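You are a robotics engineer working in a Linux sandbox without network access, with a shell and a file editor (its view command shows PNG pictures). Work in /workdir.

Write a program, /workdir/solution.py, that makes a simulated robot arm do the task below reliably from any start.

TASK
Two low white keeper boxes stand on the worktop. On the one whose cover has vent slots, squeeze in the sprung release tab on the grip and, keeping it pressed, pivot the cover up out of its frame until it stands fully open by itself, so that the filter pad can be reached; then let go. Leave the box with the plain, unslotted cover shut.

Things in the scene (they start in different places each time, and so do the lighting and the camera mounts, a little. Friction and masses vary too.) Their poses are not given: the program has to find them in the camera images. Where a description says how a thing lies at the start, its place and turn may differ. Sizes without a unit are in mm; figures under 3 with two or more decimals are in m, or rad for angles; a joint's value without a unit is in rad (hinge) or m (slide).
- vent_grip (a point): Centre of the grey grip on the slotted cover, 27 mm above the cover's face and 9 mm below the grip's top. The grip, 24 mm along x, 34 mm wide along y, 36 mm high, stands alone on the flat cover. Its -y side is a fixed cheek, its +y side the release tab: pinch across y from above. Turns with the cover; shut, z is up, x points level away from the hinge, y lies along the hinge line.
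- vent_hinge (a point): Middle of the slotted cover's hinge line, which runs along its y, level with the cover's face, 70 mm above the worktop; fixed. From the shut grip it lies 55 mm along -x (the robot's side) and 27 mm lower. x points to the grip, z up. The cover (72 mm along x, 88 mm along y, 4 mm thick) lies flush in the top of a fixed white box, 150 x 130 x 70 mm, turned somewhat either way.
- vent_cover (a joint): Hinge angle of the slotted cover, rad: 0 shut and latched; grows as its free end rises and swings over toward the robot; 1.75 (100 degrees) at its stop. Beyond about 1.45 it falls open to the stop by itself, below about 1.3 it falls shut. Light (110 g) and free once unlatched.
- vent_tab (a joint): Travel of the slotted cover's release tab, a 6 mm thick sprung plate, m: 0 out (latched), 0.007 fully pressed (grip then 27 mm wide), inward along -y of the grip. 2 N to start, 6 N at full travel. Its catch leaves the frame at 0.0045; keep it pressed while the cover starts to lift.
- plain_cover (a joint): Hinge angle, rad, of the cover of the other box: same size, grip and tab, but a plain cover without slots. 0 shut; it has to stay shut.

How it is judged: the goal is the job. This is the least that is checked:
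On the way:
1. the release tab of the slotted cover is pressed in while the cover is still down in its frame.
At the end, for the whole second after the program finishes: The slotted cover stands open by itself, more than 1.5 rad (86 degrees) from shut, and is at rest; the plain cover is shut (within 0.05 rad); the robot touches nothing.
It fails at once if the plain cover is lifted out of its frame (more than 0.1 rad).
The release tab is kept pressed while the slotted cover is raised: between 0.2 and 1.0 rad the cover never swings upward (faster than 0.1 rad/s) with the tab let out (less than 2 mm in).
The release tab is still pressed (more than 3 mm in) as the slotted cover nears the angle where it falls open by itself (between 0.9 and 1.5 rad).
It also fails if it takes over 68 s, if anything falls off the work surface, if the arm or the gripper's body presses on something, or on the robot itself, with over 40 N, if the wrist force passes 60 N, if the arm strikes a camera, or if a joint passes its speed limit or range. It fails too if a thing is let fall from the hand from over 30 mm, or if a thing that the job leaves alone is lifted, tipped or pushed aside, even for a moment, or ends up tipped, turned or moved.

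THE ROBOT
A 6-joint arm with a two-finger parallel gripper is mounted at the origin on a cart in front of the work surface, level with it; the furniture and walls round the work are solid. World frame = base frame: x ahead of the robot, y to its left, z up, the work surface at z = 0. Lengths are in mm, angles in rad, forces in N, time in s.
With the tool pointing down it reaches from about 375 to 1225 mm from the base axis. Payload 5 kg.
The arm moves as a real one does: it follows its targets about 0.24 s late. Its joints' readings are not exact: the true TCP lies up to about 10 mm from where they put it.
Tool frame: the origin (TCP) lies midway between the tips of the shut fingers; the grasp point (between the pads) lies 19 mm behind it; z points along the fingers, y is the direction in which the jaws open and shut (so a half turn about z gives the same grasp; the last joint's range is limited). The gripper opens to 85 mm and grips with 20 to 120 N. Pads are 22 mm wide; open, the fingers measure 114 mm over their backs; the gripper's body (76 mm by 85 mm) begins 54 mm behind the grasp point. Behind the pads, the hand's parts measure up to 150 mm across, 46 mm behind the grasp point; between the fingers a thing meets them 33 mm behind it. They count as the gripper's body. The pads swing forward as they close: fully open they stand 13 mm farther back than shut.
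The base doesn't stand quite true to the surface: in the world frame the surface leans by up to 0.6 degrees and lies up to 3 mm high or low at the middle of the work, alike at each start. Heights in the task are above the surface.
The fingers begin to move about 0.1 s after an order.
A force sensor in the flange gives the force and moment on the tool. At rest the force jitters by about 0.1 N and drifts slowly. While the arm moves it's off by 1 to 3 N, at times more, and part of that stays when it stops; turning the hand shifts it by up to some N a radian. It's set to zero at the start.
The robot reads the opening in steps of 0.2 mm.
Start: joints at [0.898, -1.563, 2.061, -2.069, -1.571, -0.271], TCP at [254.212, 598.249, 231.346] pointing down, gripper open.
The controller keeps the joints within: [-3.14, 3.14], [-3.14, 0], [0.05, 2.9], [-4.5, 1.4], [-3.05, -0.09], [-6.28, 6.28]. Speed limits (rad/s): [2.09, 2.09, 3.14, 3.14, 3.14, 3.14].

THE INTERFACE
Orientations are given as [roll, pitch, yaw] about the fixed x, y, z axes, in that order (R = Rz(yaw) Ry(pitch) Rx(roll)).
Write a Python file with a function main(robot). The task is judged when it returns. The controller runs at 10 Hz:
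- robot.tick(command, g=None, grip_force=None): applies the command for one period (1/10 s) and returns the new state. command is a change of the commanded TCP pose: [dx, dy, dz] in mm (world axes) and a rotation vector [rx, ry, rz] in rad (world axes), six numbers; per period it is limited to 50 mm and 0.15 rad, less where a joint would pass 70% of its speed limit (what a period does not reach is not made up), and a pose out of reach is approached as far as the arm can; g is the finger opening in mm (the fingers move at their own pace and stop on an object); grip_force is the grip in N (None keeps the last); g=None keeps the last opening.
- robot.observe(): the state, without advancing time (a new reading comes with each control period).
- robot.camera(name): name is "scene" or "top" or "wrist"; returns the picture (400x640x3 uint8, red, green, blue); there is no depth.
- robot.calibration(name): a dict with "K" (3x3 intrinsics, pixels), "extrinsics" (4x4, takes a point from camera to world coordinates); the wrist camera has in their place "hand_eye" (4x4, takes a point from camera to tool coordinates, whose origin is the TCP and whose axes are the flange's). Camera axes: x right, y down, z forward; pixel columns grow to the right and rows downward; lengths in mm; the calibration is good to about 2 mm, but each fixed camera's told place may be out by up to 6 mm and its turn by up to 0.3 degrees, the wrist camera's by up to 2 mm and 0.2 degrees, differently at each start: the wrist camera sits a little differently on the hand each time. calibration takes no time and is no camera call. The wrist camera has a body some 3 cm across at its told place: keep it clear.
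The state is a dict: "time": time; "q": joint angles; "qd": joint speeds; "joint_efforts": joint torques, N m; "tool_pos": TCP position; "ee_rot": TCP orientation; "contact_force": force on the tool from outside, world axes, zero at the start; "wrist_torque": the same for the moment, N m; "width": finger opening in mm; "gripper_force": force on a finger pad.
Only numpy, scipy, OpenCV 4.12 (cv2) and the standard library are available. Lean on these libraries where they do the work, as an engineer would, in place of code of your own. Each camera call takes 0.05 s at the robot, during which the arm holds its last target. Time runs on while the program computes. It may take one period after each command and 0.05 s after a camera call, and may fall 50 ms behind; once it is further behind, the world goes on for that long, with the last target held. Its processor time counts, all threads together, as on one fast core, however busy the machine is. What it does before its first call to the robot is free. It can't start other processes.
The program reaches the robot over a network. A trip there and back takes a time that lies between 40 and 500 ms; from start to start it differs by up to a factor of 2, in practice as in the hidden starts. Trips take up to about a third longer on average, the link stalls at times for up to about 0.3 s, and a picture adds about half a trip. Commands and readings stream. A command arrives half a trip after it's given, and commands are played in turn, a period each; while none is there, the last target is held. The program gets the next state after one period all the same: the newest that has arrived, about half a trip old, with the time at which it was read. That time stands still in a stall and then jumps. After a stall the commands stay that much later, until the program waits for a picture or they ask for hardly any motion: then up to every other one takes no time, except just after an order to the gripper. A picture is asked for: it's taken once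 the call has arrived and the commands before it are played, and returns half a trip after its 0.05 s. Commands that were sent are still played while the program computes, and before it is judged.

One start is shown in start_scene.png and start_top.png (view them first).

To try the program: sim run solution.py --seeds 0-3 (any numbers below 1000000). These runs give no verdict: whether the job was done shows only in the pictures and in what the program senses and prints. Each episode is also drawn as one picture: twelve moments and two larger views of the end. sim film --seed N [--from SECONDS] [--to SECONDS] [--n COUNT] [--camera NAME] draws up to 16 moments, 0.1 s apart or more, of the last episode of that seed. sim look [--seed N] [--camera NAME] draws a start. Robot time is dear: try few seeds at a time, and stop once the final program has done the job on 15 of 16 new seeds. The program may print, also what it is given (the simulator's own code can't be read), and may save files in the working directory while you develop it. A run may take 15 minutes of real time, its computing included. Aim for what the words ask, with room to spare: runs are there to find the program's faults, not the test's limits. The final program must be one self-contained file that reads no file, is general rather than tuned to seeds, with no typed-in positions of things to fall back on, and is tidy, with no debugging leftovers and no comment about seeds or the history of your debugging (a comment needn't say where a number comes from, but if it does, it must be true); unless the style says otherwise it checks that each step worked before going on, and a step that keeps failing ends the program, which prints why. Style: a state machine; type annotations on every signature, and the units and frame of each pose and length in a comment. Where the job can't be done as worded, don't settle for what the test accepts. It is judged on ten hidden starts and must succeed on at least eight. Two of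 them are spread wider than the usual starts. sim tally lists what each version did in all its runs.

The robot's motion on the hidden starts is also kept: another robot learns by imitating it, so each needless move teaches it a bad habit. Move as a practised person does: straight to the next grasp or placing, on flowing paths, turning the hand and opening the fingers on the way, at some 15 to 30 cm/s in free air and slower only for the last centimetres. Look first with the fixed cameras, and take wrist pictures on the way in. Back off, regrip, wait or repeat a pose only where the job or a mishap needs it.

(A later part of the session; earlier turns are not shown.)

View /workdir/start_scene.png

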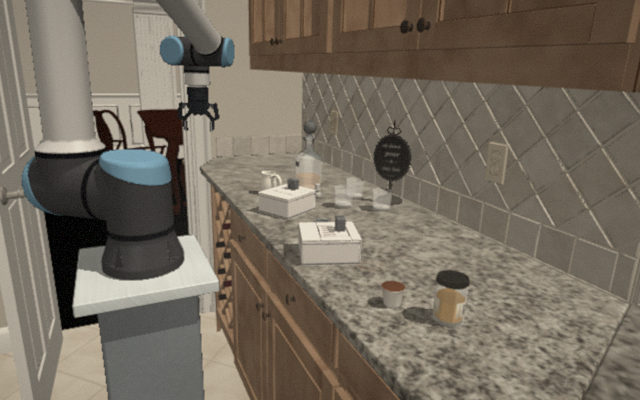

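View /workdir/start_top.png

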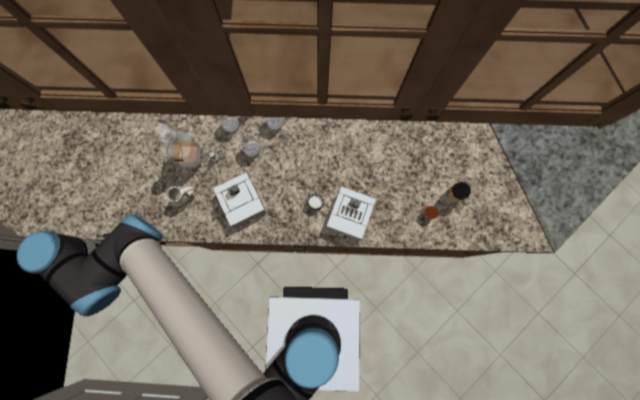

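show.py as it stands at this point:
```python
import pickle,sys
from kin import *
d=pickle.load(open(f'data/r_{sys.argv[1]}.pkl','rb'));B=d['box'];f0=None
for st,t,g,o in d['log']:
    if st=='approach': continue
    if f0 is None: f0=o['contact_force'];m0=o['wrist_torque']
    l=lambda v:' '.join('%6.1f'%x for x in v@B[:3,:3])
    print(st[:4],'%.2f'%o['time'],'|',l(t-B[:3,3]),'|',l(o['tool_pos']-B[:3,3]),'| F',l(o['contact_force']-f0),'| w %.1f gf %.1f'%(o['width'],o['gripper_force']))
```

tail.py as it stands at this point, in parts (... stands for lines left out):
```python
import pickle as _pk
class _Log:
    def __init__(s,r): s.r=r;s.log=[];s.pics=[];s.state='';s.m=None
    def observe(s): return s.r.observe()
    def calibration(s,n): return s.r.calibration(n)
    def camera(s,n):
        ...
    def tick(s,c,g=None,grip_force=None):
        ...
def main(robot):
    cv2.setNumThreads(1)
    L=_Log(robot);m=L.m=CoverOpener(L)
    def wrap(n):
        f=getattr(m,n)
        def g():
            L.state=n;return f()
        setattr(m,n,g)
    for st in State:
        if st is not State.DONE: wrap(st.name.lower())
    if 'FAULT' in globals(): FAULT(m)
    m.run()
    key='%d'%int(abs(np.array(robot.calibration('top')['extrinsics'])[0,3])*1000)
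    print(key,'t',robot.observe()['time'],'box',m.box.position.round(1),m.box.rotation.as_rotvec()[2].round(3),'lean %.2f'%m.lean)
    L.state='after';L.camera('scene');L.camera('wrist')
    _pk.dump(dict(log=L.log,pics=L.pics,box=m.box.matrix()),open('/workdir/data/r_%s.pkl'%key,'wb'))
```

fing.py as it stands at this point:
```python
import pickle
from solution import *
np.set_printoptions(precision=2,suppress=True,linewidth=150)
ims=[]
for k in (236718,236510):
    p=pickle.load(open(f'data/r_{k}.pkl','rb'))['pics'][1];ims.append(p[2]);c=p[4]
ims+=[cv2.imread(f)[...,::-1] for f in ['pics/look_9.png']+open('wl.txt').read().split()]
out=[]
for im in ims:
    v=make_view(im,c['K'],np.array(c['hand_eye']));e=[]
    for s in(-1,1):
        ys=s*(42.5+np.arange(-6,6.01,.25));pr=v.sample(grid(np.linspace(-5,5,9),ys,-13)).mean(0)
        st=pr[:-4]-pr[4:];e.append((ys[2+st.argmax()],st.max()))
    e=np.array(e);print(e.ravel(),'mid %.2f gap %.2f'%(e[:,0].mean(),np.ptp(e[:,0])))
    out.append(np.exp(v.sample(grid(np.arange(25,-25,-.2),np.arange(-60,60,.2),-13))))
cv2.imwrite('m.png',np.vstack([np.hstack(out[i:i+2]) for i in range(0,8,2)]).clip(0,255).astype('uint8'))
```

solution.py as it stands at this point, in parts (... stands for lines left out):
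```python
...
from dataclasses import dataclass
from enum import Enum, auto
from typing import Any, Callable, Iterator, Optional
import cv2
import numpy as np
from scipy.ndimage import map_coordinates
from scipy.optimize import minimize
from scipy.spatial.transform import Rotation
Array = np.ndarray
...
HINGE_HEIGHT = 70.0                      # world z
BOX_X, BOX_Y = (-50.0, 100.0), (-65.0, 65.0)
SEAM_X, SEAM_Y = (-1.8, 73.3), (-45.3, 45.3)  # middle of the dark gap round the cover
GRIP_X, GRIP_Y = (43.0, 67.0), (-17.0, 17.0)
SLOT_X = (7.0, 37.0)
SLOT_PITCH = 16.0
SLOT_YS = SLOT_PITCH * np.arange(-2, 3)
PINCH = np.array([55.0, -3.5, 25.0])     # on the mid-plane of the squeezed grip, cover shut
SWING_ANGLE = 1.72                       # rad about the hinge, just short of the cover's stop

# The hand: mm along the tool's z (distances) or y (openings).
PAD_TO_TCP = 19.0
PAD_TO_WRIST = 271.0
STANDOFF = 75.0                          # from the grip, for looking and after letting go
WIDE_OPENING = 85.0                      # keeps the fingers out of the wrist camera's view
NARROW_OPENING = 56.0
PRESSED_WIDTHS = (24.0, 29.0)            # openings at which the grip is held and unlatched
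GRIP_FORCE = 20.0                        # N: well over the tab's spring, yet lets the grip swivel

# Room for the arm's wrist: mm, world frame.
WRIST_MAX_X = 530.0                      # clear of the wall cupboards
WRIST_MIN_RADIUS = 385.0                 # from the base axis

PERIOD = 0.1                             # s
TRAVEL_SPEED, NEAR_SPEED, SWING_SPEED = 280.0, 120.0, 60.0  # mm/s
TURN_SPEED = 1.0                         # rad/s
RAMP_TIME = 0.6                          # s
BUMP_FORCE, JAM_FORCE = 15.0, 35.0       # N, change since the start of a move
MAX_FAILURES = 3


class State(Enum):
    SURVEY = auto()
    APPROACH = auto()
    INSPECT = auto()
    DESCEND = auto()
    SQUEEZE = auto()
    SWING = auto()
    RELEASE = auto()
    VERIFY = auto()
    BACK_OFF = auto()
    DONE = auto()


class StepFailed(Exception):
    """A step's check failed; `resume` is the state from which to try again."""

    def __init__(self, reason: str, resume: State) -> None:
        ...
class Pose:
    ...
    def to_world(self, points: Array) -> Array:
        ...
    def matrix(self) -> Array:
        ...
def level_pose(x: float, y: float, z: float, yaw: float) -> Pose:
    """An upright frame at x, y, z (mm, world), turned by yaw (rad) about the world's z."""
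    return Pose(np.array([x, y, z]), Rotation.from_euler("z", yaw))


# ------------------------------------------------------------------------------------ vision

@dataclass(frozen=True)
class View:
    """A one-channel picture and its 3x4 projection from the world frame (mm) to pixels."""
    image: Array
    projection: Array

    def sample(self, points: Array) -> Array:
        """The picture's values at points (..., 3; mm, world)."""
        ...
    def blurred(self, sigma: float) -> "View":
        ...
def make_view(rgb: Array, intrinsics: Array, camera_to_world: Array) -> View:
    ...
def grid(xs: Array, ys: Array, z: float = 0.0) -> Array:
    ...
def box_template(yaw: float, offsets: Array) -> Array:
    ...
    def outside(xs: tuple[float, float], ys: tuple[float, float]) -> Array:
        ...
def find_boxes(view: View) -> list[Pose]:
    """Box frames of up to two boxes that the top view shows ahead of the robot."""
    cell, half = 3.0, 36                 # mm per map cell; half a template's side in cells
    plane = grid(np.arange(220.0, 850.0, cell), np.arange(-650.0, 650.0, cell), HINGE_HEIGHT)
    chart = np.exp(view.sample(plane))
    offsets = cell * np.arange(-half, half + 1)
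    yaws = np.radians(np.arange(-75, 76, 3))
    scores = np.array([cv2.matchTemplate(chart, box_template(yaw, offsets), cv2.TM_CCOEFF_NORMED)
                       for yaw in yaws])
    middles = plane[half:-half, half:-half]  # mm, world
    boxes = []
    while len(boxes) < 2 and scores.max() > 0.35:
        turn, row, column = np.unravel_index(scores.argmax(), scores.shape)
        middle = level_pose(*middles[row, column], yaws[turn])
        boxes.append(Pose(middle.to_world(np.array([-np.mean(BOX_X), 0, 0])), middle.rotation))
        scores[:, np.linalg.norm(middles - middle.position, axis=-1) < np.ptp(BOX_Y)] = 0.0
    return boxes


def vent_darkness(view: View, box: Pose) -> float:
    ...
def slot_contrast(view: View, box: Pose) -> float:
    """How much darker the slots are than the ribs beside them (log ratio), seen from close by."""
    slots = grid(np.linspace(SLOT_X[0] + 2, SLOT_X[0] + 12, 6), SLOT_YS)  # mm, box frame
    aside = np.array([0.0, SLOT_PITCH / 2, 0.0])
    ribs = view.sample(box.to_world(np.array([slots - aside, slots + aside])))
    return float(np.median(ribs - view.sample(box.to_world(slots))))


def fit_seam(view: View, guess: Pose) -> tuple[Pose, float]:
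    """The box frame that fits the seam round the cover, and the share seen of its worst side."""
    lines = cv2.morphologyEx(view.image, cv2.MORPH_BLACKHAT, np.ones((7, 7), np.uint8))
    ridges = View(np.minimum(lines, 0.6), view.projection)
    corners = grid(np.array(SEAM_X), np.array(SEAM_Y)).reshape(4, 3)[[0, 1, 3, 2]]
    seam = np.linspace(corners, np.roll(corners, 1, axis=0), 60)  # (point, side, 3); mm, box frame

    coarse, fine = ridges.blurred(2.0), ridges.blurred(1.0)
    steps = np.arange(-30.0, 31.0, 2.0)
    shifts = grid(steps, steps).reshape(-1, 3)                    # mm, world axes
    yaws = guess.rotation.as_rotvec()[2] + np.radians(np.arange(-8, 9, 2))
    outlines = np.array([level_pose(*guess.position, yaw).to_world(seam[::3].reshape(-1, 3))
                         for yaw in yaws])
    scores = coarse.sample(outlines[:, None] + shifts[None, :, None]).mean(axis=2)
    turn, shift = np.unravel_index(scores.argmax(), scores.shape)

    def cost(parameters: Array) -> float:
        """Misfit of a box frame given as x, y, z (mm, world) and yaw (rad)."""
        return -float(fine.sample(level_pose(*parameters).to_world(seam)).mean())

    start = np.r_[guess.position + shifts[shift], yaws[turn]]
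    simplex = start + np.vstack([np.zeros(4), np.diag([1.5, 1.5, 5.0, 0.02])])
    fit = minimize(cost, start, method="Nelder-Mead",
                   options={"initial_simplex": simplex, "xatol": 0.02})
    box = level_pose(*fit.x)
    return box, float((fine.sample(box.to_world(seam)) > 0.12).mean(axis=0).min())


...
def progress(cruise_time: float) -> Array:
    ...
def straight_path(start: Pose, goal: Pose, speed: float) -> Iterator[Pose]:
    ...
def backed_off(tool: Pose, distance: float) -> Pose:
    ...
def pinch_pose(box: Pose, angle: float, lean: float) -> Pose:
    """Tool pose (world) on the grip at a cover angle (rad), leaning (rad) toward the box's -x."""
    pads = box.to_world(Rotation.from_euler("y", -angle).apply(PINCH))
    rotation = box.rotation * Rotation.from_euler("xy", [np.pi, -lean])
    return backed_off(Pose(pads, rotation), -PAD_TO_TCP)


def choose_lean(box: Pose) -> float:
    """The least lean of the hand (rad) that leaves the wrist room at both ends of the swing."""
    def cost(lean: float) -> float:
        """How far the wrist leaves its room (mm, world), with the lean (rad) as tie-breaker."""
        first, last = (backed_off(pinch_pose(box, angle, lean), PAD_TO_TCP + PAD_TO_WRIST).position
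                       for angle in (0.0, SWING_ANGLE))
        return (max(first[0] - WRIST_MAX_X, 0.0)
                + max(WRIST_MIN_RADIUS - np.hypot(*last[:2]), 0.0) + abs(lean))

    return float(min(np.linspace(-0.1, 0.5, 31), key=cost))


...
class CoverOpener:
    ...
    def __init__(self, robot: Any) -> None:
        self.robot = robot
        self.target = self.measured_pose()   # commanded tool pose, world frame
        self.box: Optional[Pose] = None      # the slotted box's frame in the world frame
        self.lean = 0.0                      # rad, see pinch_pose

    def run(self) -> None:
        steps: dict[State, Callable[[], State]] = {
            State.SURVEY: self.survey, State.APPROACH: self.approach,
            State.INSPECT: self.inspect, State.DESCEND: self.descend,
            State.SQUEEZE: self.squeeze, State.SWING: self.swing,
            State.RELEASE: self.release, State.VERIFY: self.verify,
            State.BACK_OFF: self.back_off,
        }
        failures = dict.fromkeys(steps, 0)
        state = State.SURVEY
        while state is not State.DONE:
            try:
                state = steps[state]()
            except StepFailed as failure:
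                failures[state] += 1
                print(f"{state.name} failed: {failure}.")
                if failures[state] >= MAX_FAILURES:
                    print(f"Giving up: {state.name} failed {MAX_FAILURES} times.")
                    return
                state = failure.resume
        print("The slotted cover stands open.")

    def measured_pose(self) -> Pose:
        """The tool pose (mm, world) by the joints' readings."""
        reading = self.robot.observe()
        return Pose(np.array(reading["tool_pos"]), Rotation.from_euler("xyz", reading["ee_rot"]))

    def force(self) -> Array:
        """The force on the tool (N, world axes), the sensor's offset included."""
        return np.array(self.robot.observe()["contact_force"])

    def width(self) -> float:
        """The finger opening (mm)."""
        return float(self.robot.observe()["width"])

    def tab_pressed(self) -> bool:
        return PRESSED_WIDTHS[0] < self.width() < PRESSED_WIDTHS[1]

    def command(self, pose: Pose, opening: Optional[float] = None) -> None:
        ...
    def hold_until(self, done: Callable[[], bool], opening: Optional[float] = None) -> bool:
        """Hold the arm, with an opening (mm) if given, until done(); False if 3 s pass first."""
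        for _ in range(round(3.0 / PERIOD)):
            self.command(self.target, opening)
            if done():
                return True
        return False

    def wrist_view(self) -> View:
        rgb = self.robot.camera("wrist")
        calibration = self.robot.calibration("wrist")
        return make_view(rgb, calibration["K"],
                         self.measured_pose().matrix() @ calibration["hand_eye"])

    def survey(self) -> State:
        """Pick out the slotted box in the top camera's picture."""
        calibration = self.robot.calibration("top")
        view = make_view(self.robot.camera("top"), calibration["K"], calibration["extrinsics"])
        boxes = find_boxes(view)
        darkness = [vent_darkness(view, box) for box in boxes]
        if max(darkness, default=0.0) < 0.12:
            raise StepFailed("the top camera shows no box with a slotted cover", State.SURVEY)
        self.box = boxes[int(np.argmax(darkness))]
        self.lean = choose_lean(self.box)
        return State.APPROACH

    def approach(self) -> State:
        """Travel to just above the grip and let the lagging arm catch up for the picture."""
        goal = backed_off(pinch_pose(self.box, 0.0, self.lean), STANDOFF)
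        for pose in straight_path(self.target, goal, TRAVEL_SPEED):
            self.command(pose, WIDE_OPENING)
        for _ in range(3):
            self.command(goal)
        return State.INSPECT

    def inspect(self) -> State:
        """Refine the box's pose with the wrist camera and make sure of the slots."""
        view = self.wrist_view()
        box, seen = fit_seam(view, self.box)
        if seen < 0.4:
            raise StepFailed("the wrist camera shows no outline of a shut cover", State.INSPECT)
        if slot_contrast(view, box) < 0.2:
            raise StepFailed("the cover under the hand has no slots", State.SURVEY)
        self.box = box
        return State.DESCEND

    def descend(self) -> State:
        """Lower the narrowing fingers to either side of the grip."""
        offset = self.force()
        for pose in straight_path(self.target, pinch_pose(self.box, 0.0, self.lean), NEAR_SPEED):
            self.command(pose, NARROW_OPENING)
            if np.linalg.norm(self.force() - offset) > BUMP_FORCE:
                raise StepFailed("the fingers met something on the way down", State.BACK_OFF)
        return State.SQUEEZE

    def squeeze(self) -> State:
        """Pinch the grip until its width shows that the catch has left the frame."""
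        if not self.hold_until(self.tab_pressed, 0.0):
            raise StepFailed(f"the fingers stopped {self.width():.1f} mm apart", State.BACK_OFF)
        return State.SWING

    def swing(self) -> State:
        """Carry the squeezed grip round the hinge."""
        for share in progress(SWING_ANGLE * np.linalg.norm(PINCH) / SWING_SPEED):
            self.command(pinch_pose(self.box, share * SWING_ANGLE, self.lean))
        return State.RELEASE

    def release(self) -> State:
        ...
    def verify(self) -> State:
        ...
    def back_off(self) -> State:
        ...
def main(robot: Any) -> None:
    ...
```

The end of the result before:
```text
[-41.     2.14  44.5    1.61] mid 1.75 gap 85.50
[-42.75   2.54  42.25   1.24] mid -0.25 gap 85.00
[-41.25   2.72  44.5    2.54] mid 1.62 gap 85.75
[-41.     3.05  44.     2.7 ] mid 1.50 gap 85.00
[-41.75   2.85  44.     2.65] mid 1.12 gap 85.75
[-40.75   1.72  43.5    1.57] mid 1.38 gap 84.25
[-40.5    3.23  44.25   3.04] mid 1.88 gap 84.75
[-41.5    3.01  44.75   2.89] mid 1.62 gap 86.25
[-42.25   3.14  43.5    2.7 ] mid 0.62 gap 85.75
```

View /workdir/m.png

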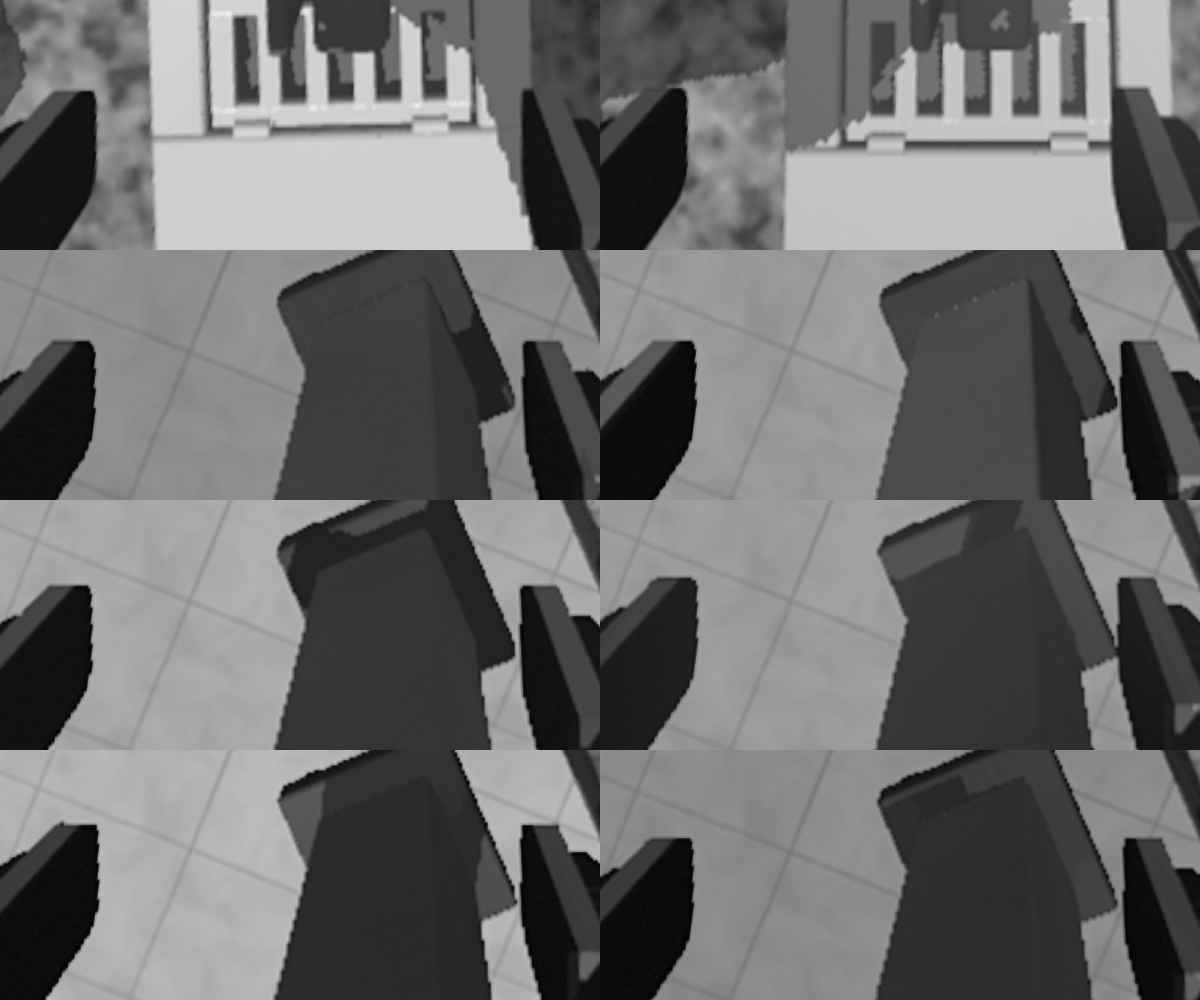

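```bash
cd /workdir; cat > ed.py <<'E'
s=open('solution.py').read()
def rep(a,b):
    global s
    assert s.count(a)==1,a
    s=s.replace(a,b)
def between(a,b,new):
    global s
    i=s.index(a);j=s.index(b,i);s=s[:i]+new+s[j:]
rep("    BACK_OFF = auto()\n","")
rep("            State.BACK_OFF: self.back_off,\n","")
rep("PAD_TO_WRIST = 271.0\n","""PAD_TO_WRIST = 271.0
OPEN_TIP_Z = -13.0                       # the fingertips with the hand wide open
PAD_ADVANCE = 0.7                        # the pads' forward swing while they press the tab
""")
rep("BUMP_FORCE, JAM_FORCE = 15.0, 35.0       # N, change since the start of a move","BUMP_FORCE, JAM_FORCE = 12.0, 45.0       # N")
rep('''def fit_seam(''','''def seam_points(inset: float = 0.0) -> Array:
    """Points (n, side, 3; mm, box frame) lying inset (mm) within the seam, hinge side last."""
    inward = np.array([inset, -inset])
    corners = grid(SEAM_X + inward, SEAM_Y + inward).reshape(4, 3)[[1, 3, 2, 0]]
    return np.linspace(corners, np.roll(corners, -1, axis=0), 60)


def pad_contrast(view: View, box: Pose) -> float:
    """How much darker the cover's place is than its frame (log ratio): near 0 while it is shut."""
    frame, within = (view.sample(box.to_world(seam_points(inset)[:, :3])) for inset in (-6.0, 6.0))
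    return float(np.median(frame - within))


def jaw_offset(view: View) -> float:
    """Where along the tool's y (mm) a view in the tool frame shows the middle of the open jaws."""
    edges = []
    for side in (-1.0, 1.0):
        ys = side * (WIDE_OPENING / 2 + np.arange(-5.0, 5.1, 0.25))  # mm, tool frame, outward
        profile = view.sample(grid(np.linspace(-5.0, 5.0, 9), ys, OPEN_TIP_Z)).mean(axis=0)
        darkness = np.exp(-profile)      # favours the step onto the black pad over any other edge
        edges.append(ys[2 + np.argmax(darkness[4:] - darkness[:-4])])
    plausible = abs(np.ptp(edges) - WIDE_OPENING) < 2.5
    return float(np.mean(edges)) if plausible else 0.0


def fit_seam(''')
between("    corners = grid(np.array(SEAM_X)","\n    coarse, fine","    seam = seam_points()\n")
rep('''projection from the world frame (mm) to pixels."""''','''projection to pixels from mm (world, unless noted)."""''')
rep('''        self.box: Optional[Pose] = None      # the slotted box's frame in the world frame
        self.lean = 0.0                      # rad, see pinch_pose
''','''        self.candidates: list[Pose] = []     # box frames (world), the likeliest slotted one first
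        self.box: Optional[Pose] = None      # frame of the box worked on, in the world frame
        self.lean = 0.0                      # rad, see pinch_pose
        self.force_offset = np.zeros(3)      # N, world axes: the sensor's reading in free air
        calibration = robot.calibration("wrist")
        self.intrinsics = np.array(calibration["K"])       # wrist camera, pixels
        self.hand_eye = np.array(calibration["hand_eye"])  # wrist camera to tool frame, mm
''')
rep('''                if failures[state] >= MAX''','''                if state in (State.DESCEND, State.SQUEEZE, State.SWING):
                    self.let_go()
                if failures[state] >= MAX''')
between("    def force(self)","    def width(",'''    def load(self) -> float:
        """The size of the contact force on the tool (N)."""
        return float(np.linalg.norm(self.robot.observe()["contact_force"] - self.force_offset))

''')
between("    def wrist_view(","    def survey(",'''    def let_go(self) -> bool:
        """Open the fingers and draw the hand clear; False, without moving, if they stay shut."""
        if not self.hold_until(lambda: self.width() > np.ptp(GRIP_Y), NARROW_OPENING):
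            return False
        for pose in straight_path(self.target, backed_off(self.target, STANDOFF), NEAR_SPEED):
            self.command(pose)
        return True

    def wrist_view(self, rgb: Array) -> View:
        """The world-frame view of a wrist picture that has just been taken."""
        return make_view(rgb, self.intrinsics, self.measured_pose().matrix() @ self.hand_eye)

''')
between("        boxes = find_boxes(view)","        return State.APPROACH",'''        self.candidates = sorted(find_boxes(view), key=lambda box: -vent_darkness(view, box))
        if not self.candidates:
            raise StepFailed("the top camera shows no box", State.SURVEY)
''')
rep('''        goal = backed_off(pinch_pose''','''        self.box = self.candidates[0]
        self.lean = choose_lean(self.box)
        goal = backed_off(pinch_pose''')
between("        view = self.wrist_view()","def main(",'''        rgb = self.robot.camera("wrist")
        self.hand_eye[1, 3] -= jaw_offset(make_view(rgb, self.intrinsics, self.hand_eye))
        view = self.wrist_view(rgb)
        box, seen = fit_seam(view, self.box)
        if seen < MIN_SEAM_SHARE:
            raise StepFailed("the wrist camera shows no outline of a shut cover", State.INSPECT)
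        if slot_contrast(view, box) < MIN_CONTRAST:
            self.candidates.reverse()
            raise StepFailed("the cover under the hand has no slots", State.APPROACH)
        self.box = box
        return State.DESCEND

    def descend(self) -> State:
        """Lower the narrowing fingers to either side of the grip."""
        self.force_offset = np.array(self.robot.observe()["contact_force"])
        for pose in straight_path(self.target, pinch_pose(self.box, 0.0, self.lean), NEAR_SPEED):
            self.command(pose, NARROW_OPENING)
            if self.load() > BUMP_FORCE:
                self.command(self.measured_pose())
                raise StepFailed("the fingers met something on the way down", State.APPROACH)
        return State.SQUEEZE

    def squeeze(self) -> State:
        """Close gently on the grip until its width shows that the catch has left the frame."""
        start = self.target
        for opening in np.linspace(NARROW_OPENING, PRESSED_WIDTHS[0], 7)[1:]:
            touching = opening < np.ptp(GRIP_Y) + 1.0
            self.command(backed_off(start, PAD_ADVANCE if touching else 0.0), opening)
        if not self.hold_until(self.tab_pressed, 0.0):
            raise StepFailed(f"the fingers stopped {self.width():.1f} mm apart", State.APPROACH)
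        return State.SWING

    def swing(self) -> State:
        """Carry the squeezed grip round the hinge; if the cover jams, lay it back first."""
        for angle in swing_angles(0.0, SWING_ANGLE):
            self.command(carry_pose(self.box, angle, self.lean))
            if not self.tab_pressed():
                raise StepFailed("the grip slipped from the fingers", State.VERIFY)
            if self.load() > JAM_FORCE:
                for lower in swing_angles(angle, 0.0):
                    self.command(carry_pose(self.box, lower, self.lean))
                raise StepFailed("the cover resists", State.APPROACH)
        return State.RELEASE

    def release(self) -> State:
        """Let go of the grip as the lagging arm reaches the end of the swing."""
        self.command(self.target)
        if not self.let_go():
            raise StepFailed("the fingers do not open", State.RELEASE)
        return State.VERIFY

    def verify(self) -> State:
        """A free cover rests only shut or at its stop, so a bare filter pad means fully open."""
        if pad_contrast(self.wrist_view(self.robot.camera("wrist")), self.box) < MIN_CONTRAST:
            raise StepFailed("the filter pad is still covered", State.APPROACH)
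        return State.DONE


''')
rep('''def choose_lean(''','''def carry_pose(box: Pose, angle: float, lean: float) -> Pose:
    """The pinch pose (world; angles in rad) once the pads have swung forward on the tab."""
    return backed_off(pinch_pose(box, angle, lean), PAD_ADVANCE)


def swing_angles(first: float, last: float) -> Array:
    """Cover angles (rad), one a period, for a smooth swing from first to last."""
    arc = abs(last - first) * np.linalg.norm(PINCH)  # mm
    return first + (last - first) * progress(arc / SWING_SPEED)


def choose_lean(''')
rep('''PERIOD = 0.1 ''','''# What counts as seen.
MIN_BOX_MATCH = 0.35                     # correlation with the box template
MIN_SEAM_SHARE = 0.4                     # of each side of the seam
MIN_CONTRAST = 0.2                       # log ratio of the white plastic to the grey filter pad

PERIOD = 0.1 ''')
rep("scores.max() > 0.35","scores.max() > MIN_BOX_MATCH")
rep('''        return PRESSED_WIDTHS[0] < self.width() < PRESSED_WIDTHS[1]''','''        """Whether the pads bear on something as wide as the squeezed grip."""
        bearing = self.robot.observe()["gripper_force"] > GRIP_FORCE / 2
        return bearing and PRESSED_WIDTHS[0] < self.width() < PRESSED_WIDTHS[1]''')
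open('solution.py','w').write(s)
t=open('tail.py').read()
t=t.replace("    L.state='after'","""    Rb=m.box.rotation.as_matrix();np.set_printoptions(precision=1,suppress=True)
    F=np.array([(o['contact_force']-m.force_offset)@Rb for st,_,_,o in L.log if st in('swing','release') and o['width']<27.5])
    W=[(o['width'],o['gripper_force']) for st,_,_,o in L.log if st=='swing']
    if W: print('jaw %.2f'%(robot.calibration('wrist')['hand_eye'][1][3]-m.hand_eye[1,3]),'F squeeze',F[2],'mid',F[14],'end',F[-3],'w,gf',np.min(W,0),np.max(W,0),'q3max %.2f'%max(o['q'][2] for *_,o in L.log))
    L.state='after'""").replace("box=m.box.matrix())","box=m.box.matrix(),he=m.hand_eye)")
open('tail.py','w').write(t)
E
python3 ed.py; cat solution.py tail.py > dev.py; sim run dev.py --seeds 0-4
```

```bash
cd /workdir; for s in $(seq 8 47); do echo $s $(sim look --seed $s --camera top| cut -d' ' -f2); done > tl.txt; for s in 0 1 2 3 4 5 6 7; do echo $s pics/look_$((s+1)).png; done >> tl.txt
cat > toptest.py <<'E'
import pickle
src=open('solution.py').read().replace("    return boxes\n","    print('next %.2f'%scores.max(),end=' ');return boxes\n").replace("        turn, row, column =","        print('%.2f'%scores.max(),end=' ');turn, row, column =")
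exec(src)
c=pickle.load(open('data/p_236718.pkl','rb'))['top_c'];out=[]
for l in open('tl.txt'):
    s,f=l.split();im=cv2.imread(f);print(s,end=': ')
    v=make_view(im[...,::-1],c['K'],c['extrinsics']);b=sorted(find_boxes(v),key=lambda b:-vent_darkness(v,b))
    print([(int(x.position[0]),int(x.position[1]),int(np.degrees(x.rotation.as_rotvec()[2])),round(vent_darkness(v,x),2)) for x in b])
    h=v.projection@np.r_[b[0].to_world(np.array([-30,0,0])),1];cv2.circle(im,(int(h[0]/h[2]),int(h[1]/h[2])),3,(0,0,255),-1)
    im=im[120:270,150:470].copy();cv2.putText(im,s,(3,15),0,.5,(0,255,255),2);out.append(im)
cv2.imwrite('m.png',np.vstack([np.hstack(out[i:i+5]) for i in range(0,40,5)]))
E
python3 toptest.py
```

View /workdir/m.png

```text
seed 0: ran (12.7 s, 0.19 s of it while the program computed)
  peaks (forces smoothed over 0.04 s; joint_speed as a share of its limit): {'wrist_N': 16.7, 'joint_speed': 0.24}
  printed:
    The slotted cover stands open.
    236718 t 10.3417 box [433.8 270.9  73.6] -0.132 lean 0.00
    jaw 1.75 F squeeze [-1.9 -2.3  6.1] mid [ 7.9 -3.9  0.7] end [-0.2 -6.6 11.7] w,gf [26.4 20. ] [26.5 22.4] q3max 2.46
seed 1: ran (14.73 s, 0.17 s of it while the program computed)
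  peaks (forces smoothed over 0.04 s; joint_speed as a share of its limit): {'wrist_N': 34.17, 'joint_speed': 0.31}
  printed:
    The slotted cover stands open.
    236510 t 12.1667 box [ 510.6 -181.8   73.9] 0.733 lean 0.08
    jaw -0.25 F squeeze [-3.3 21.2 21.2] mid [14.5 16.7  6.3] end [ 4.8 12.   3.9] w,gf [26.2 21.6] [26.2 23.3] q3max 2.44
seed 2: ran (14.72 s, 0.15 s of it while the program computed)
  peaks (forces smoothed over 0.04 s; joint_speed as a share of its limit): {'wrist_N': 16.77, 'joint_speed': 0.27}
  printed:
    The slotted cover stands open.
    222678 t 11.7333 box [414.5 168.6  72.4] -0.186 lean 0.00
    jaw 1.63 F squeeze [-0.9  1.7  3.6] mid [ 7.9  2.  -2.2] end [ 0.9 -2.1 12.2] w,gf [26.4 20.1] [26.4 22.4] q3max 2.57
seed 3: ran (14.5 s, 0.19 s of it while the program computed)
  peaks (forces smoothed over 0.04 s; joint_speed as a share of its limit): {'wrist_N': 27.48, 'joint_speed': 0.3}
  printed:
    The slotted cover stands open.
    237946 t 11.95 box [ 476.2 -117.3   72.6] 0.172 lean 0.00
    jaw 1.12 F squeeze [-0.9 17.4 14.4] mid [15.8 19.8  6.3] end [ 3.3 13.3  9.2] w,gf [26.2 21.5] [26.2 24.5] q3max 2.50
seed 4: ran (13.09 s, 0.17 s of it while the program computed)
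  peaks (forces smoothed over 0.04 s; joint_speed as a share of its limit): {'wrist_N': 18.47, 'joint_speed': 0.26}
  printed:
    The slotted cover stands open.
    238712 t 10.8667 box [478.  126.7  71.2] -0.062 lean 0.00
    jaw 1.50 F squeeze [-1.6  3.   4.4] mid [9.6 4.  0.7] end [-0.4  3.  15.3] w,gf [26.4 20.6] [26.4 22.3] q3max 2.50
seed 0 drawn, picture: /workdir/pics/film_10_0.png
seed 1 drawn, picture: /workdir/pics/film_10_1.png
seed 2 drawn, picture: /workdir/pics/film_10_2.png
seed 3 drawn, picture: /workdir/pics/film_10_3.png
seed 4 drawn, picture: /workdir/pics/film_10_4.png
5 run
```

```text
8: 0.85 0.79 next 0.44 [(410, 279, 39, 0.21), (471, -111, -3, 0.0)]
9: 0.85 0.81 next 0.43 [(474, -116, 0, 0.22), (501, 184, 6, 0.0)]
10: 0.93 0.90 next 0.43 [(485, 182, -24, 0.25), (481, -213, 18, 0.0)]
11: 0.86 0.82 next 0.47 [(396, 253, -9, 0.47), (478, -5, -21, 0.01)]
12: 0.89 0.84 next 0.42 [(484, -108, -18, 0.28), (519, 340, 0, 0.0)]
13: 0.94 0.91 next 0.43 [(521, -123, -24, 0.28), (494, 250, -39, -0.0)]
14: 0.93 0.90 next 0.42 [(481, -222, 18, 0.3), (408, 239, 3, 0.0)]
15: 0.83 0.78 next 0.41 [(456, 335, 3, 0.21), (441, -86, 0, -0.0)]
16: 0.85 0.80 next 0.47 [(497, -236, -27, 0.27), (472, 223, 36, 0.0)]
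17: 0.91 0.87 next 0.47 [(468, 196, 0, 0.29), (465, -238, 6, 0.0)]
18: 0.90 0.90 next 0.50 [(417, -220, -9, 0.3), (505, 141, -21, 0.01)]
19: 0.92 0.88 next 0.42 [(450, -88, -14, 0.31), (460, 245, -18, 0.0)]
20: 0.86 0.81 next 0.56 [(465, -263, 9, 0.37), (493, 235, 36, 0.0)]
21: 0.86 0.83 next 0.44 [(455, 239, -24, 0.28), (430, -120, -18, 0.0)]
22: 0.85 0.83 next 0.48 [(415, -206, -21, 0.27), (486, 228, 29, -0.0)]
23: 0.90 0.89 next 0.46 [(507, 313, -9, 0.39), (434, -185, -27, 0.01)]
24: 0.75 0.64 next 0.41 [(420, -144, -3, 0.18), (504, 118, -9, 0.01)]
25: 0.84 0.78 next 0.48 [(471, 127, 6, 0.55), (451, -286, 21, 0.15)]
26: 0.93 0.86 next 0.50 [(503, 251, 24, 0.31), (421, -245, -21, 0.0)]
27: 0.89 0.81 next 0.49 [(489, -234, 3, 0.36), (453, 229, -14, 0.0)]
28: 0.88 0.81 next 0.44 [(429, 356, -3, 0.32), (495, -102, 42, 0.0)]
29: 0.92 0.90 next 0.41 [(478, 90, -21, 0.3), (456, -281, 9, 0.0)]
30: 0.87 0.84 next 0.50 [(432, 157, 0, 0.38), (502, -83, -21, 0.0)]
31: 0.84 0.78 next 0.44 [(510, -260, -6, 0.29), (510, 202, 0, 0.0)]
32: 0.80 0.73 next 0.46 [(441, -178, -9, 0.28), (475, 114, -21, -0.0)]
33: 0.85 0.78 next 0.48 [(420, -153, -3, 0.38), (429, 121, -14, -0.0)]
34: 0.89 0.84 next 0.47 [(450, 330, 9, 0.28), (447, -182, 14, 0.0)]
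35: 0.89 0.87 next 0.42 [(498, -248, 0, 0.28), (490, 265, 21, 0.0)]
36: 0.85 0.84 next 0.39 [(454, 248, 18, 0.27), (458, -85, 27, 0.0)]
37: 0.87 0.84 next 0.43 [(451, -117, 18, 0.27), (417, 271, 12, -0.0)]
38: 0.85 0.78 next 0.49 [(453, 274, 12, 0.32), (448, -123, 18, 0.0)]
39: 0.86 0.80 next 0.40 [(512, -123, -24, 0.25), (474, 295, 0, -0.09)]
40: 0.91 0.90 next 0.42 [(423, -192, -42, 0.28), (497, 234, -27, -0.0)]
41: 0.95 0.92 next 0.44 [(427, 287, 33, 0.29), (456, -217, 12, 0.0)]
42: 0.87 0.83 next 0.46 [(445, 132, -21, 0.26), (405, -176, 9, 0.0)]
43: 0.87 0.86 next 0.43 [(453, 150, 29, 0.21), (489, -286, -14, 0.0)]
44: 0.86 0.81 next 0.45 [(504, 145, 6, 0.44), (450, -234, 3, 0.05)]
45: 0.87 0.77 next 0.45 [(436, 302, 18, 0.51), (450, -211, -9, 0.06)]
46: 0.87 0.86 next 0.44 [(474, 196, -9, 0.25), (471, -297, 3, -0.0)]
47: 0.93 0.87 next 0.46 [(495, 292, 12, 0.3), (470, -119, 48, 0.0)]
0: 0.93 0.86 next 0.45 [(435, 271, -9, 0.34), (455, -59, 39, 0.0)]
1: 0.91 0.84 next 0.45 [(541, -154, 45, 0.34), (489, 190, 6, 0.0)]
2: 0.85 0.78 next 0.44 [(429, 178, -9, 0.42), (510, -56, 0, 0.0)]
3: 0.93 0.91 next 0.43 [(495, -106, 12, 0.23), (459, 265, -14, 0.0)]
4: 0.85 0.79 next 0.44 [(456, 148, 0, 0.25), (444, -128, -6, -0.0)]
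5: 0.84 0.75 next 0.46 [(513, -168, -3, 0.27), (456, 220, -29, 0.0)]
6: 0.84 0.80 next 0.47 [(460, 185, 18, 0.21), (459, -257, -12, 0.0)]
7: 0.90 0.85 next 0.46 [(511, -170, -21, 0.32), (498, 304, 0, -0.0)]
```

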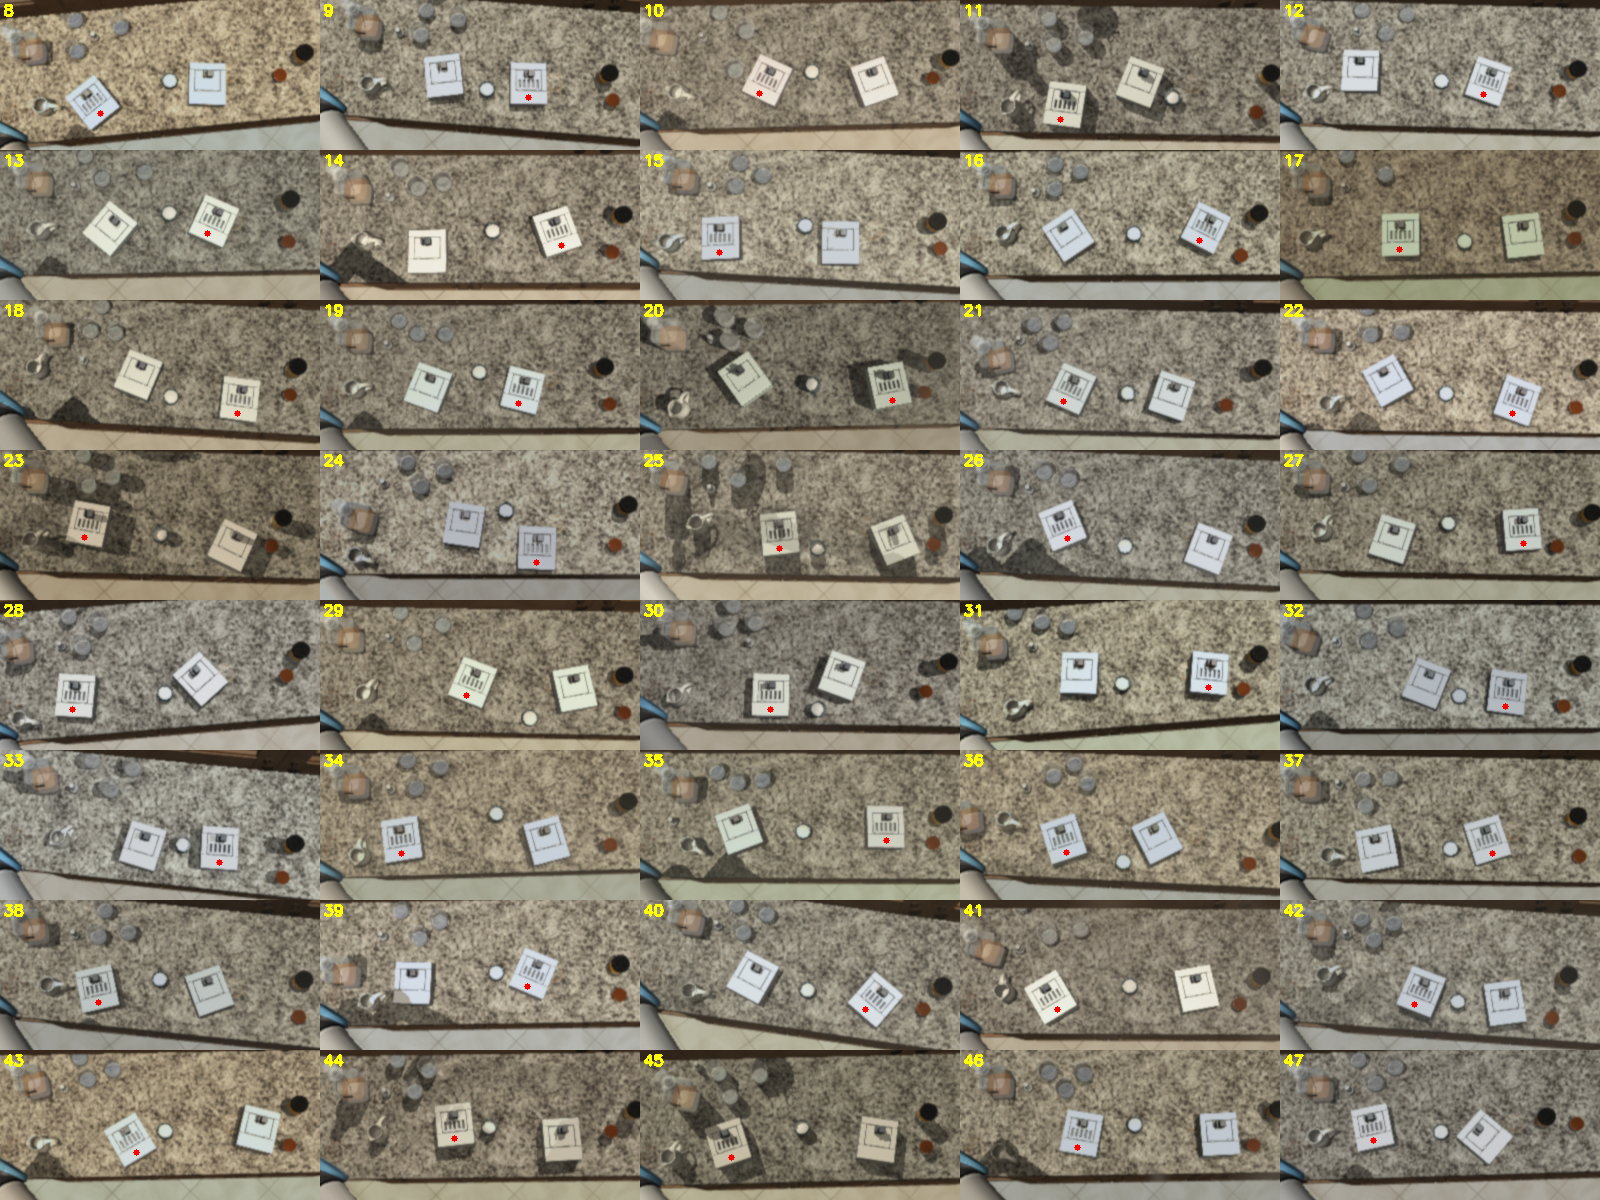

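```bash
cd /workdir; cat > ov.py <<'E'
import pickle,sys
from solution import *
np.set_printoptions(precision=2,suppress=True,linewidth=150)
out=[]
def T(o): return Pose(o['tool_pos'],Rotation.from_euler('xyz',o['ee_rot'])).matrix()
for k in sys.argv[1:]:
    d=pickle.load(open(f'data/r_{k}.pkl','rb'));B=d['box'];box=Pose(B[:3,3],Rotation.from_matrix(B[:3,:3]));row=[]
    for p in ([p for p in d['pics'] if p[1]=='inspect'][-1],d['pics'][-1]):
        v=make_view(p[2],p[4]['K'],T(p[3])@d['he'])
        print(k,p[1],'lag',p[3]['tool_pos']-p[6][:3,3],'top err',(p[5][:3,3]-B[:3,3])@B[:3,:3],'seen %.2f slot %.2f pad %.2f'%(fit_seam(v,box)[1],slot_contrast(v,box),pad_contrast(v,box)))
        w=np.exp(v.sample(box.to_world(grid(np.arange(105,-15,-1/3),np.arange(70,-70,-1/3))))).clip(0,255).astype('uint8');w=cv2.cvtColor(w,8)
        for x,y,_ in np.r_[seam_points()[::3].reshape(-1,3),grid(np.arange(-14,100,4),[-65,65]).reshape(-1,3),grid([67],np.arange(-17,18,2)).reshape(-1,3)]: cv2.circle(w,(round((70-y)*3),round((105-x)*3)),1,(0,0,255),-1)
        row.append(w)
    out.append(np.vstack(row))
cv2.imwrite('m.png',np.hstack(out))
E
python3 ov.py 236718 236510 222678 237946; python3 show.py 237946 | sed -n 10,34p;python3 show.py 222678 | sed -n 16,30p
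```

View /workdir/m.png

```text
236718 inspect lag [-0.15  0.24  0.04] top err [ 1.32  1.18 -3.59] seen 0.78 slot 1.12 pad 0.00
236718 after lag [0.02 0.01 0.03] top err [0. 0. 0.] seen 0.03 slot 0.00 pad 0.57
236510 inspect lag [-0.06  0.17  0.02] top err [ 1.95 15.9  -3.91] seen 0.78 slot 0.60 pad -0.00
236510 after lag [ 0.01 -0.    0.01] top err [0. 0. 0.] seen 0.17 slot 0.00 pad 0.46
222678 inspect lag [0.01 0.12 0.07] top err [ 2.52  3.08 -2.39] seen 0.78 slot 1.29 pad 0.00
222678 after lag [0.01 0.01 0.01] top err [0. 0. 0.] seen 0.13 slot -0.01 pad 0.58
237946 inspect lag [-0.04  0.17  0.02] top err [-5.28 -1.76 -2.63] seen 0.73 slot 0.51 pad 0.00
237946 after lag [ 0.01 -0.02  0.  ] top err [0. 0. 0.] seen 0.02 slot 0.00 pad 0.32
desc 5.80 |   54.6   -3.7   11.5 |   51.1   -5.6   61.1 | F    0.7   -0.9   -0.2 | w 55.9 gf 0.0
desc 5.91 |   54.9   -3.6    7.7 |   51.8   -5.3   51.6 | F   -0.6   -0.2   -0.4 | w 55.9 gf 0.0
desc 6.01 |   55.0   -3.5    6.2 |   52.5   -5.0   41.9 | F   -0.2   -0.4   -0.5 | w 55.9 gf 0.0
desc 6.11 |   55.0   -3.5    6.0 |   53.2   -4.6   32.3 | F    0.8   -0.8    0.5 | w 55.9 gf 0.0
sque 6.21 |   55.0   -3.5    6.0 |   53.8   -4.2   23.5 | F    0.2   -1.4    0.1 | w 55.9 gf 0.0
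sque 6.30 |   55.0   -3.5    6.0 |   54.2   -3.9   17.0 | F    0.7   -0.8    0.0 | w 55.9 gf 0.0
sque 6.41 |   55.0   -3.5    6.0 |   54.6   -3.7   11.6 | F    1.3   -0.1   -0.6 | w 55.9 gf 0.0
sque 6.50 |   55.0   -3.5    6.7 |   54.8   -3.6    8.8 | F    0.5   -0.5   -0.0 | w 55.9 gf 0.0
sque 6.61 |   55.0   -3.5    6.7 |   54.9   -3.5    7.2 | F    0.8   -0.3    0.4 | w 50.7 gf 0.0
sque 6.71 |   55.0   -3.5    6.7 |   54.9   -3.5    6.5 | F    0.6   -0.3    0.2 | w 45.5 gf 0.0
sque 6.81 |   55.0   -3.5    6.7 |   55.0   -3.4    6.2 | F    0.5    2.8    3.3 | w 40.1 gf 1.5
sque 6.90 |   55.0   -3.5    6.7 |   55.1   -3.4    6.3 | F    0.3    4.0    4.4 | w 34.8 gf 2.3
sque 7.00 |   55.0   -3.5    6.7 |   55.1   -3.3    6.5 | F    0.1    5.4    6.1 | w 29.6 gf 3.0
sque 7.11 |   55.0   -3.5    6.7 |   55.1   -2.7    6.6 | F   -2.8   18.9   19.2 | w 26.2 gf 23.2
swin 7.20 |   55.0   -3.5    6.8 |   55.1   -2.6    6.7 | F   -1.2   17.6   15.6 | w 26.2 gf 23.0
swin 7.31 |   54.6   -3.5    7.6 |   55.1   -2.7    6.7 | F   -0.9   17.0   14.6 | w 26.2 gf 23.0
swin 7.41 |   53.7   -3.5    9.5 |   55.1   -2.6    6.7 | F   -0.6   17.2   14.4 | w 26.2 gf 23.0
swin 7.51 |   51.9   -3.5   12.6 |   55.1   -2.6    6.7 | F   -0.8   17.0   14.2 | w 26.2 gf 23.0
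swin 7.60 |   49.2   -3.5   16.8 |   55.1   -2.6    6.7 | F   -0.1   16.7   13.6 | w 26.2 gf 22.9
swin 7.71 |   45.7   -3.5   21.2 |   55.0   -2.7    6.9 | F    5.1   14.4    4.7 | w 26.2 gf 22.5
swin 7.81 |   41.7   -3.5   25.4 |   54.8   -2.6    7.5 | F   11.7   12.0   -5.0 | w 26.2 gf 22.0
swin 7.91 |   37.3   -3.5   29.2 |   54.1   -2.6    9.1 | F   13.1   12.5   -5.0 | w 26.2 gf 21.8
swin 8.00 |   32.6   -3.5   32.5 |   52.9   -2.6   11.5 | F   14.2   13.8   -4.2 | w 26.2 gf 21.7
swin 8.10 |   27.6   -3.5   35.4 |   50.8   -2.7   15.0 | F   15.9   14.9   -2.5 | w 26.2 gf 21.6
swin 8.20 |   22.4   -3.5   37.8 |   48.0   -2.7   19.0 | F   16.1   15.7   -1.1 | w 26.2 gf 21.5
sque 5.69 |   55.0   -3.5    6.0 |   55.6   -3.2   18.6 | F    0.6    0.0   -0.8 | w 55.9 gf 0.0
sque 5.79 |   55.0   -3.5    6.7 |   55.3   -3.3   13.0 | F    0.2    0.2   -0.8 | w 55.9 gf 0.0
sque 5.89 |   55.0   -3.5    6.7 |   55.1   -3.4    9.5 | F    0.4   -0.6   -0.3 | w 55.9 gf 0.0
sque 5.99 |   55.0   -3.5    6.7 |   55.0   -3.5    7.6 | F   -0.0   -0.0   -0.6 | w 51.7 gf 0.0
sque 6.09 |   55.0   -3.5    6.7 |   55.0   -3.5    6.7 | F   -0.1    0.2   -0.6 | w 46.3 gf 0.0
sque 6.19 |   55.0   -3.5    6.7 |   55.0   -3.5    6.3 | F   -0.1    2.0    1.5 | w 41.1 gf 1.0
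sque 6.29 |   55.0   -3.5    6.7 |   55.1   -3.4    6.3 | F   -0.1    3.3    3.3 | w 35.7 gf 1.7
sque 6.39 |   55.0   -3.5    6.7 |   55.2   -3.3    6.6 | F   -0.7    4.8    4.3 | w 30.4 gf 2.5
sque 6.49 |   55.0   -3.5    6.7 |   55.3   -3.2    6.8 | F   -4.5   -1.9    9.5 | w 26.4 gf 22.8
swin 6.59 |   55.0   -3.5    6.8 |   55.3   -3.3    6.9 | F   -1.5    1.4    5.1 | w 26.4 gf 22.0
swin 6.68 |   54.6   -3.5    7.6 |   55.3   -3.3    6.9 | F   -1.0    1.5    3.9 | w 26.4 gf 21.9
swin 6.79 |   53.7   -3.5    9.5 |   55.2   -3.3    6.9 | F   -0.7    1.7    3.6 | w 26.4 gf 21.8
swin 6.89 |   51.9   -3.5   12.6 |   55.3   -3.3    6.9 | F   -0.4    1.6    3.6 | w 26.4 gf 21.8
swin 6.98 |   49.2   -3.5   16.8 |   55.2   -3.3    6.9 | F   -0.5    1.6    3.4 | w 26.4 gf 21.8
swin 7.09 |   45.7   -3.5   21.2 |   55.2   -3.3    6.9 | F   -0.2    1.7    2.7 | w 26.4 gf 21.7
```

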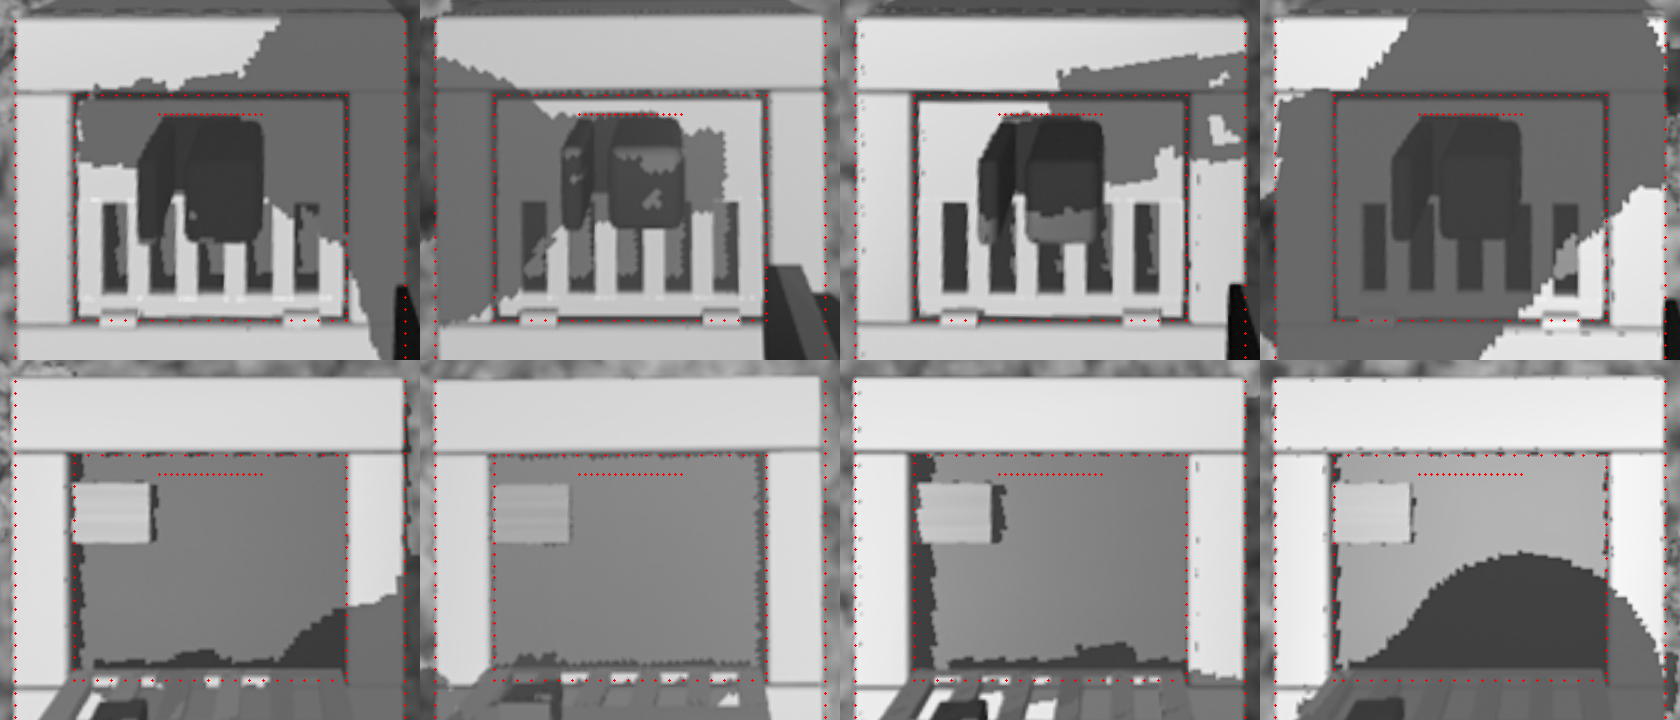

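```bash
cd /workdir; python3 - <<'E'
s=open('solution.py').read()
s=s.replace('''        for _ in range(3):
            self.command(goal)
''','''        if not self.hold_until(self.arrived):
            self.target = self.measured_pose()
            raise StepFailed("the arm does not reach the box", State.APPROACH)
''')
s=s.replace('''    def load(self)''','''    def arrived(self) -> bool:
        """Whether the arm has caught up with its target."""
        return np.linalg.norm(self.measured_pose().position - self.target.position) < ARRIVAL_GAP

    def load(self)''')
s=s.replace("BUMP_FORCE, JAM","ARRIVAL_GAP = 2.0                        # mm between the TCP and its target\nBUMP_FORCE, JAM")
s=s.replace("MIN_CONTRAST = 0.2 ","MIN_CONTRAST = 0.1 ")
open('solution.py','w').write(s)
E
cat solution.py tail.py > dev.py; for s in 1 3 11 13 23 33; do sim run dev.py --seeds $s | grep -v '^1 run'; done
```

```text
seed 1: ran (15.04 s, 0.19 s of it while the program computed)
  peaks (forces smoothed over 0.04 s; joint_speed as a share of its limit): {'wrist_N': 20.82, 'joint_speed': 0.31}
  printed:
    The slotted cover stands open.
    236510 t 12.4917 box [ 510.6 -180.9   73.5] 0.733 lean 0.08
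    jaw -0.38 F squeeze [-1.8 11.9 11.9] mid [14.8 11.4  5.9] end [5.5 5.9 4. ] w,gf [26.2 22. ] [26.2 24.4] q3max 2.44
seed 1 drawn, picture: /workdir/pics/film_11_1.png
seed 3: ran (14.88 s, 0.18 s of it while the program computed)
  peaks (forces smoothed over 0.04 s; joint_speed as a share of its limit): {'wrist_N': 22.02, 'joint_speed': 0.3}
  printed:
    The slotted cover stands open.
    237946 t 12.3417 box [ 475.9 -116.5   72.7] 0.172 lean 0.00
    jaw 1.13 F squeeze [-0.8  7.6  6.7] mid [16.2 12.7  5.9] end [4.6 6.6 7.9] w,gf [26.2 21.6] [26.2 25.1] q3max 2.50
seed 3 drawn, picture: /workdir/pics/film_12_3.png
seed 11: ran (14.64 s, 0.2 s of it while the program computed)
  peaks (forces smoothed over 0.04 s; joint_speed as a share of its limit): {'wrist_N': 15.07, 'joint_speed': 0.25}
  printed:
    The slotted cover stands open.
    214045 t 11.7667 box [404.8 241.7  72.4] -0.109 lean 0.00
    jaw 2.00 F squeeze [-2.9 -7.4  7.2] mid [ 8.1 -7.1 -2.2] end [ 1.  -7.8  8.3] w,gf [26.5 19.7] [26.5 20.8] q3max 2.53
seed 11 drawn, picture: /workdir/pics/film_13_11.png
seed 13: ran (14.09 s, 0.19 s of it while the program computed)
  peaks (forces smoothed over 0.04 s; joint_speed as a share of its limit): {'wrist_N': 19.89, 'joint_speed': 0.31}
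  printed:
    The slotted cover stands open.
    236854 t 11.85 box [ 489.6 -132.    72.9] -0.448 lean 0.04
    jaw 2.25 F squeeze [-0.3  1.4  3.6] mid [9.9 2.  1. ] end [ 0.2 -1.9 18.7] w,gf [26.4 20.3] [26.4 23.2] q3max 2.50
seed 13 drawn, picture: /workdir/pics/film_14_13.png
seed 23: ran (13.17 s, 0.18 s of it while the program computed)
  peaks (forces smoothed over 0.04 s; joint_speed as a share of its limit): {'wrist_N': 18.37, 'joint_speed': 0.22}
  printed:
    The slotted cover stands open.
    219914 t 10.825 box [482.5 286.2  75.7] -0.157 lean 0.02
    jaw 1.25 F squeeze [-2.3 -3.2  6. ] mid [ 7.1 -5.6 -0.9] end [  0.5 -11.3  11.7] w,gf [26.4 19.9] [26.5 23.2] q3max 2.39
seed 23 drawn, picture: /workdir/pics/film_15_23.png
seed 33: ran (15.8 s, 0.19 s of it while the program computed)
  peaks (forces smoothed over 0.04 s; joint_speed as a share of its limit): {'wrist_N': 23.15, 'joint_speed': 0.32}
  printed:
    The slotted cover stands open.
    237562 t 13.025 box [ 457.1 -164.7   71.8] 0.032 lean 0.00
    jaw 1.38 F squeeze [0.1 1.8 2.4] mid [16.   7.7  3.9] end [ 1.5  5.5 14.7] w,gf [26.2 20.9] [26.2 23.3] q3max 2.51
seed 33 drawn, picture: /workdir/pics/film_16_33.png
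```

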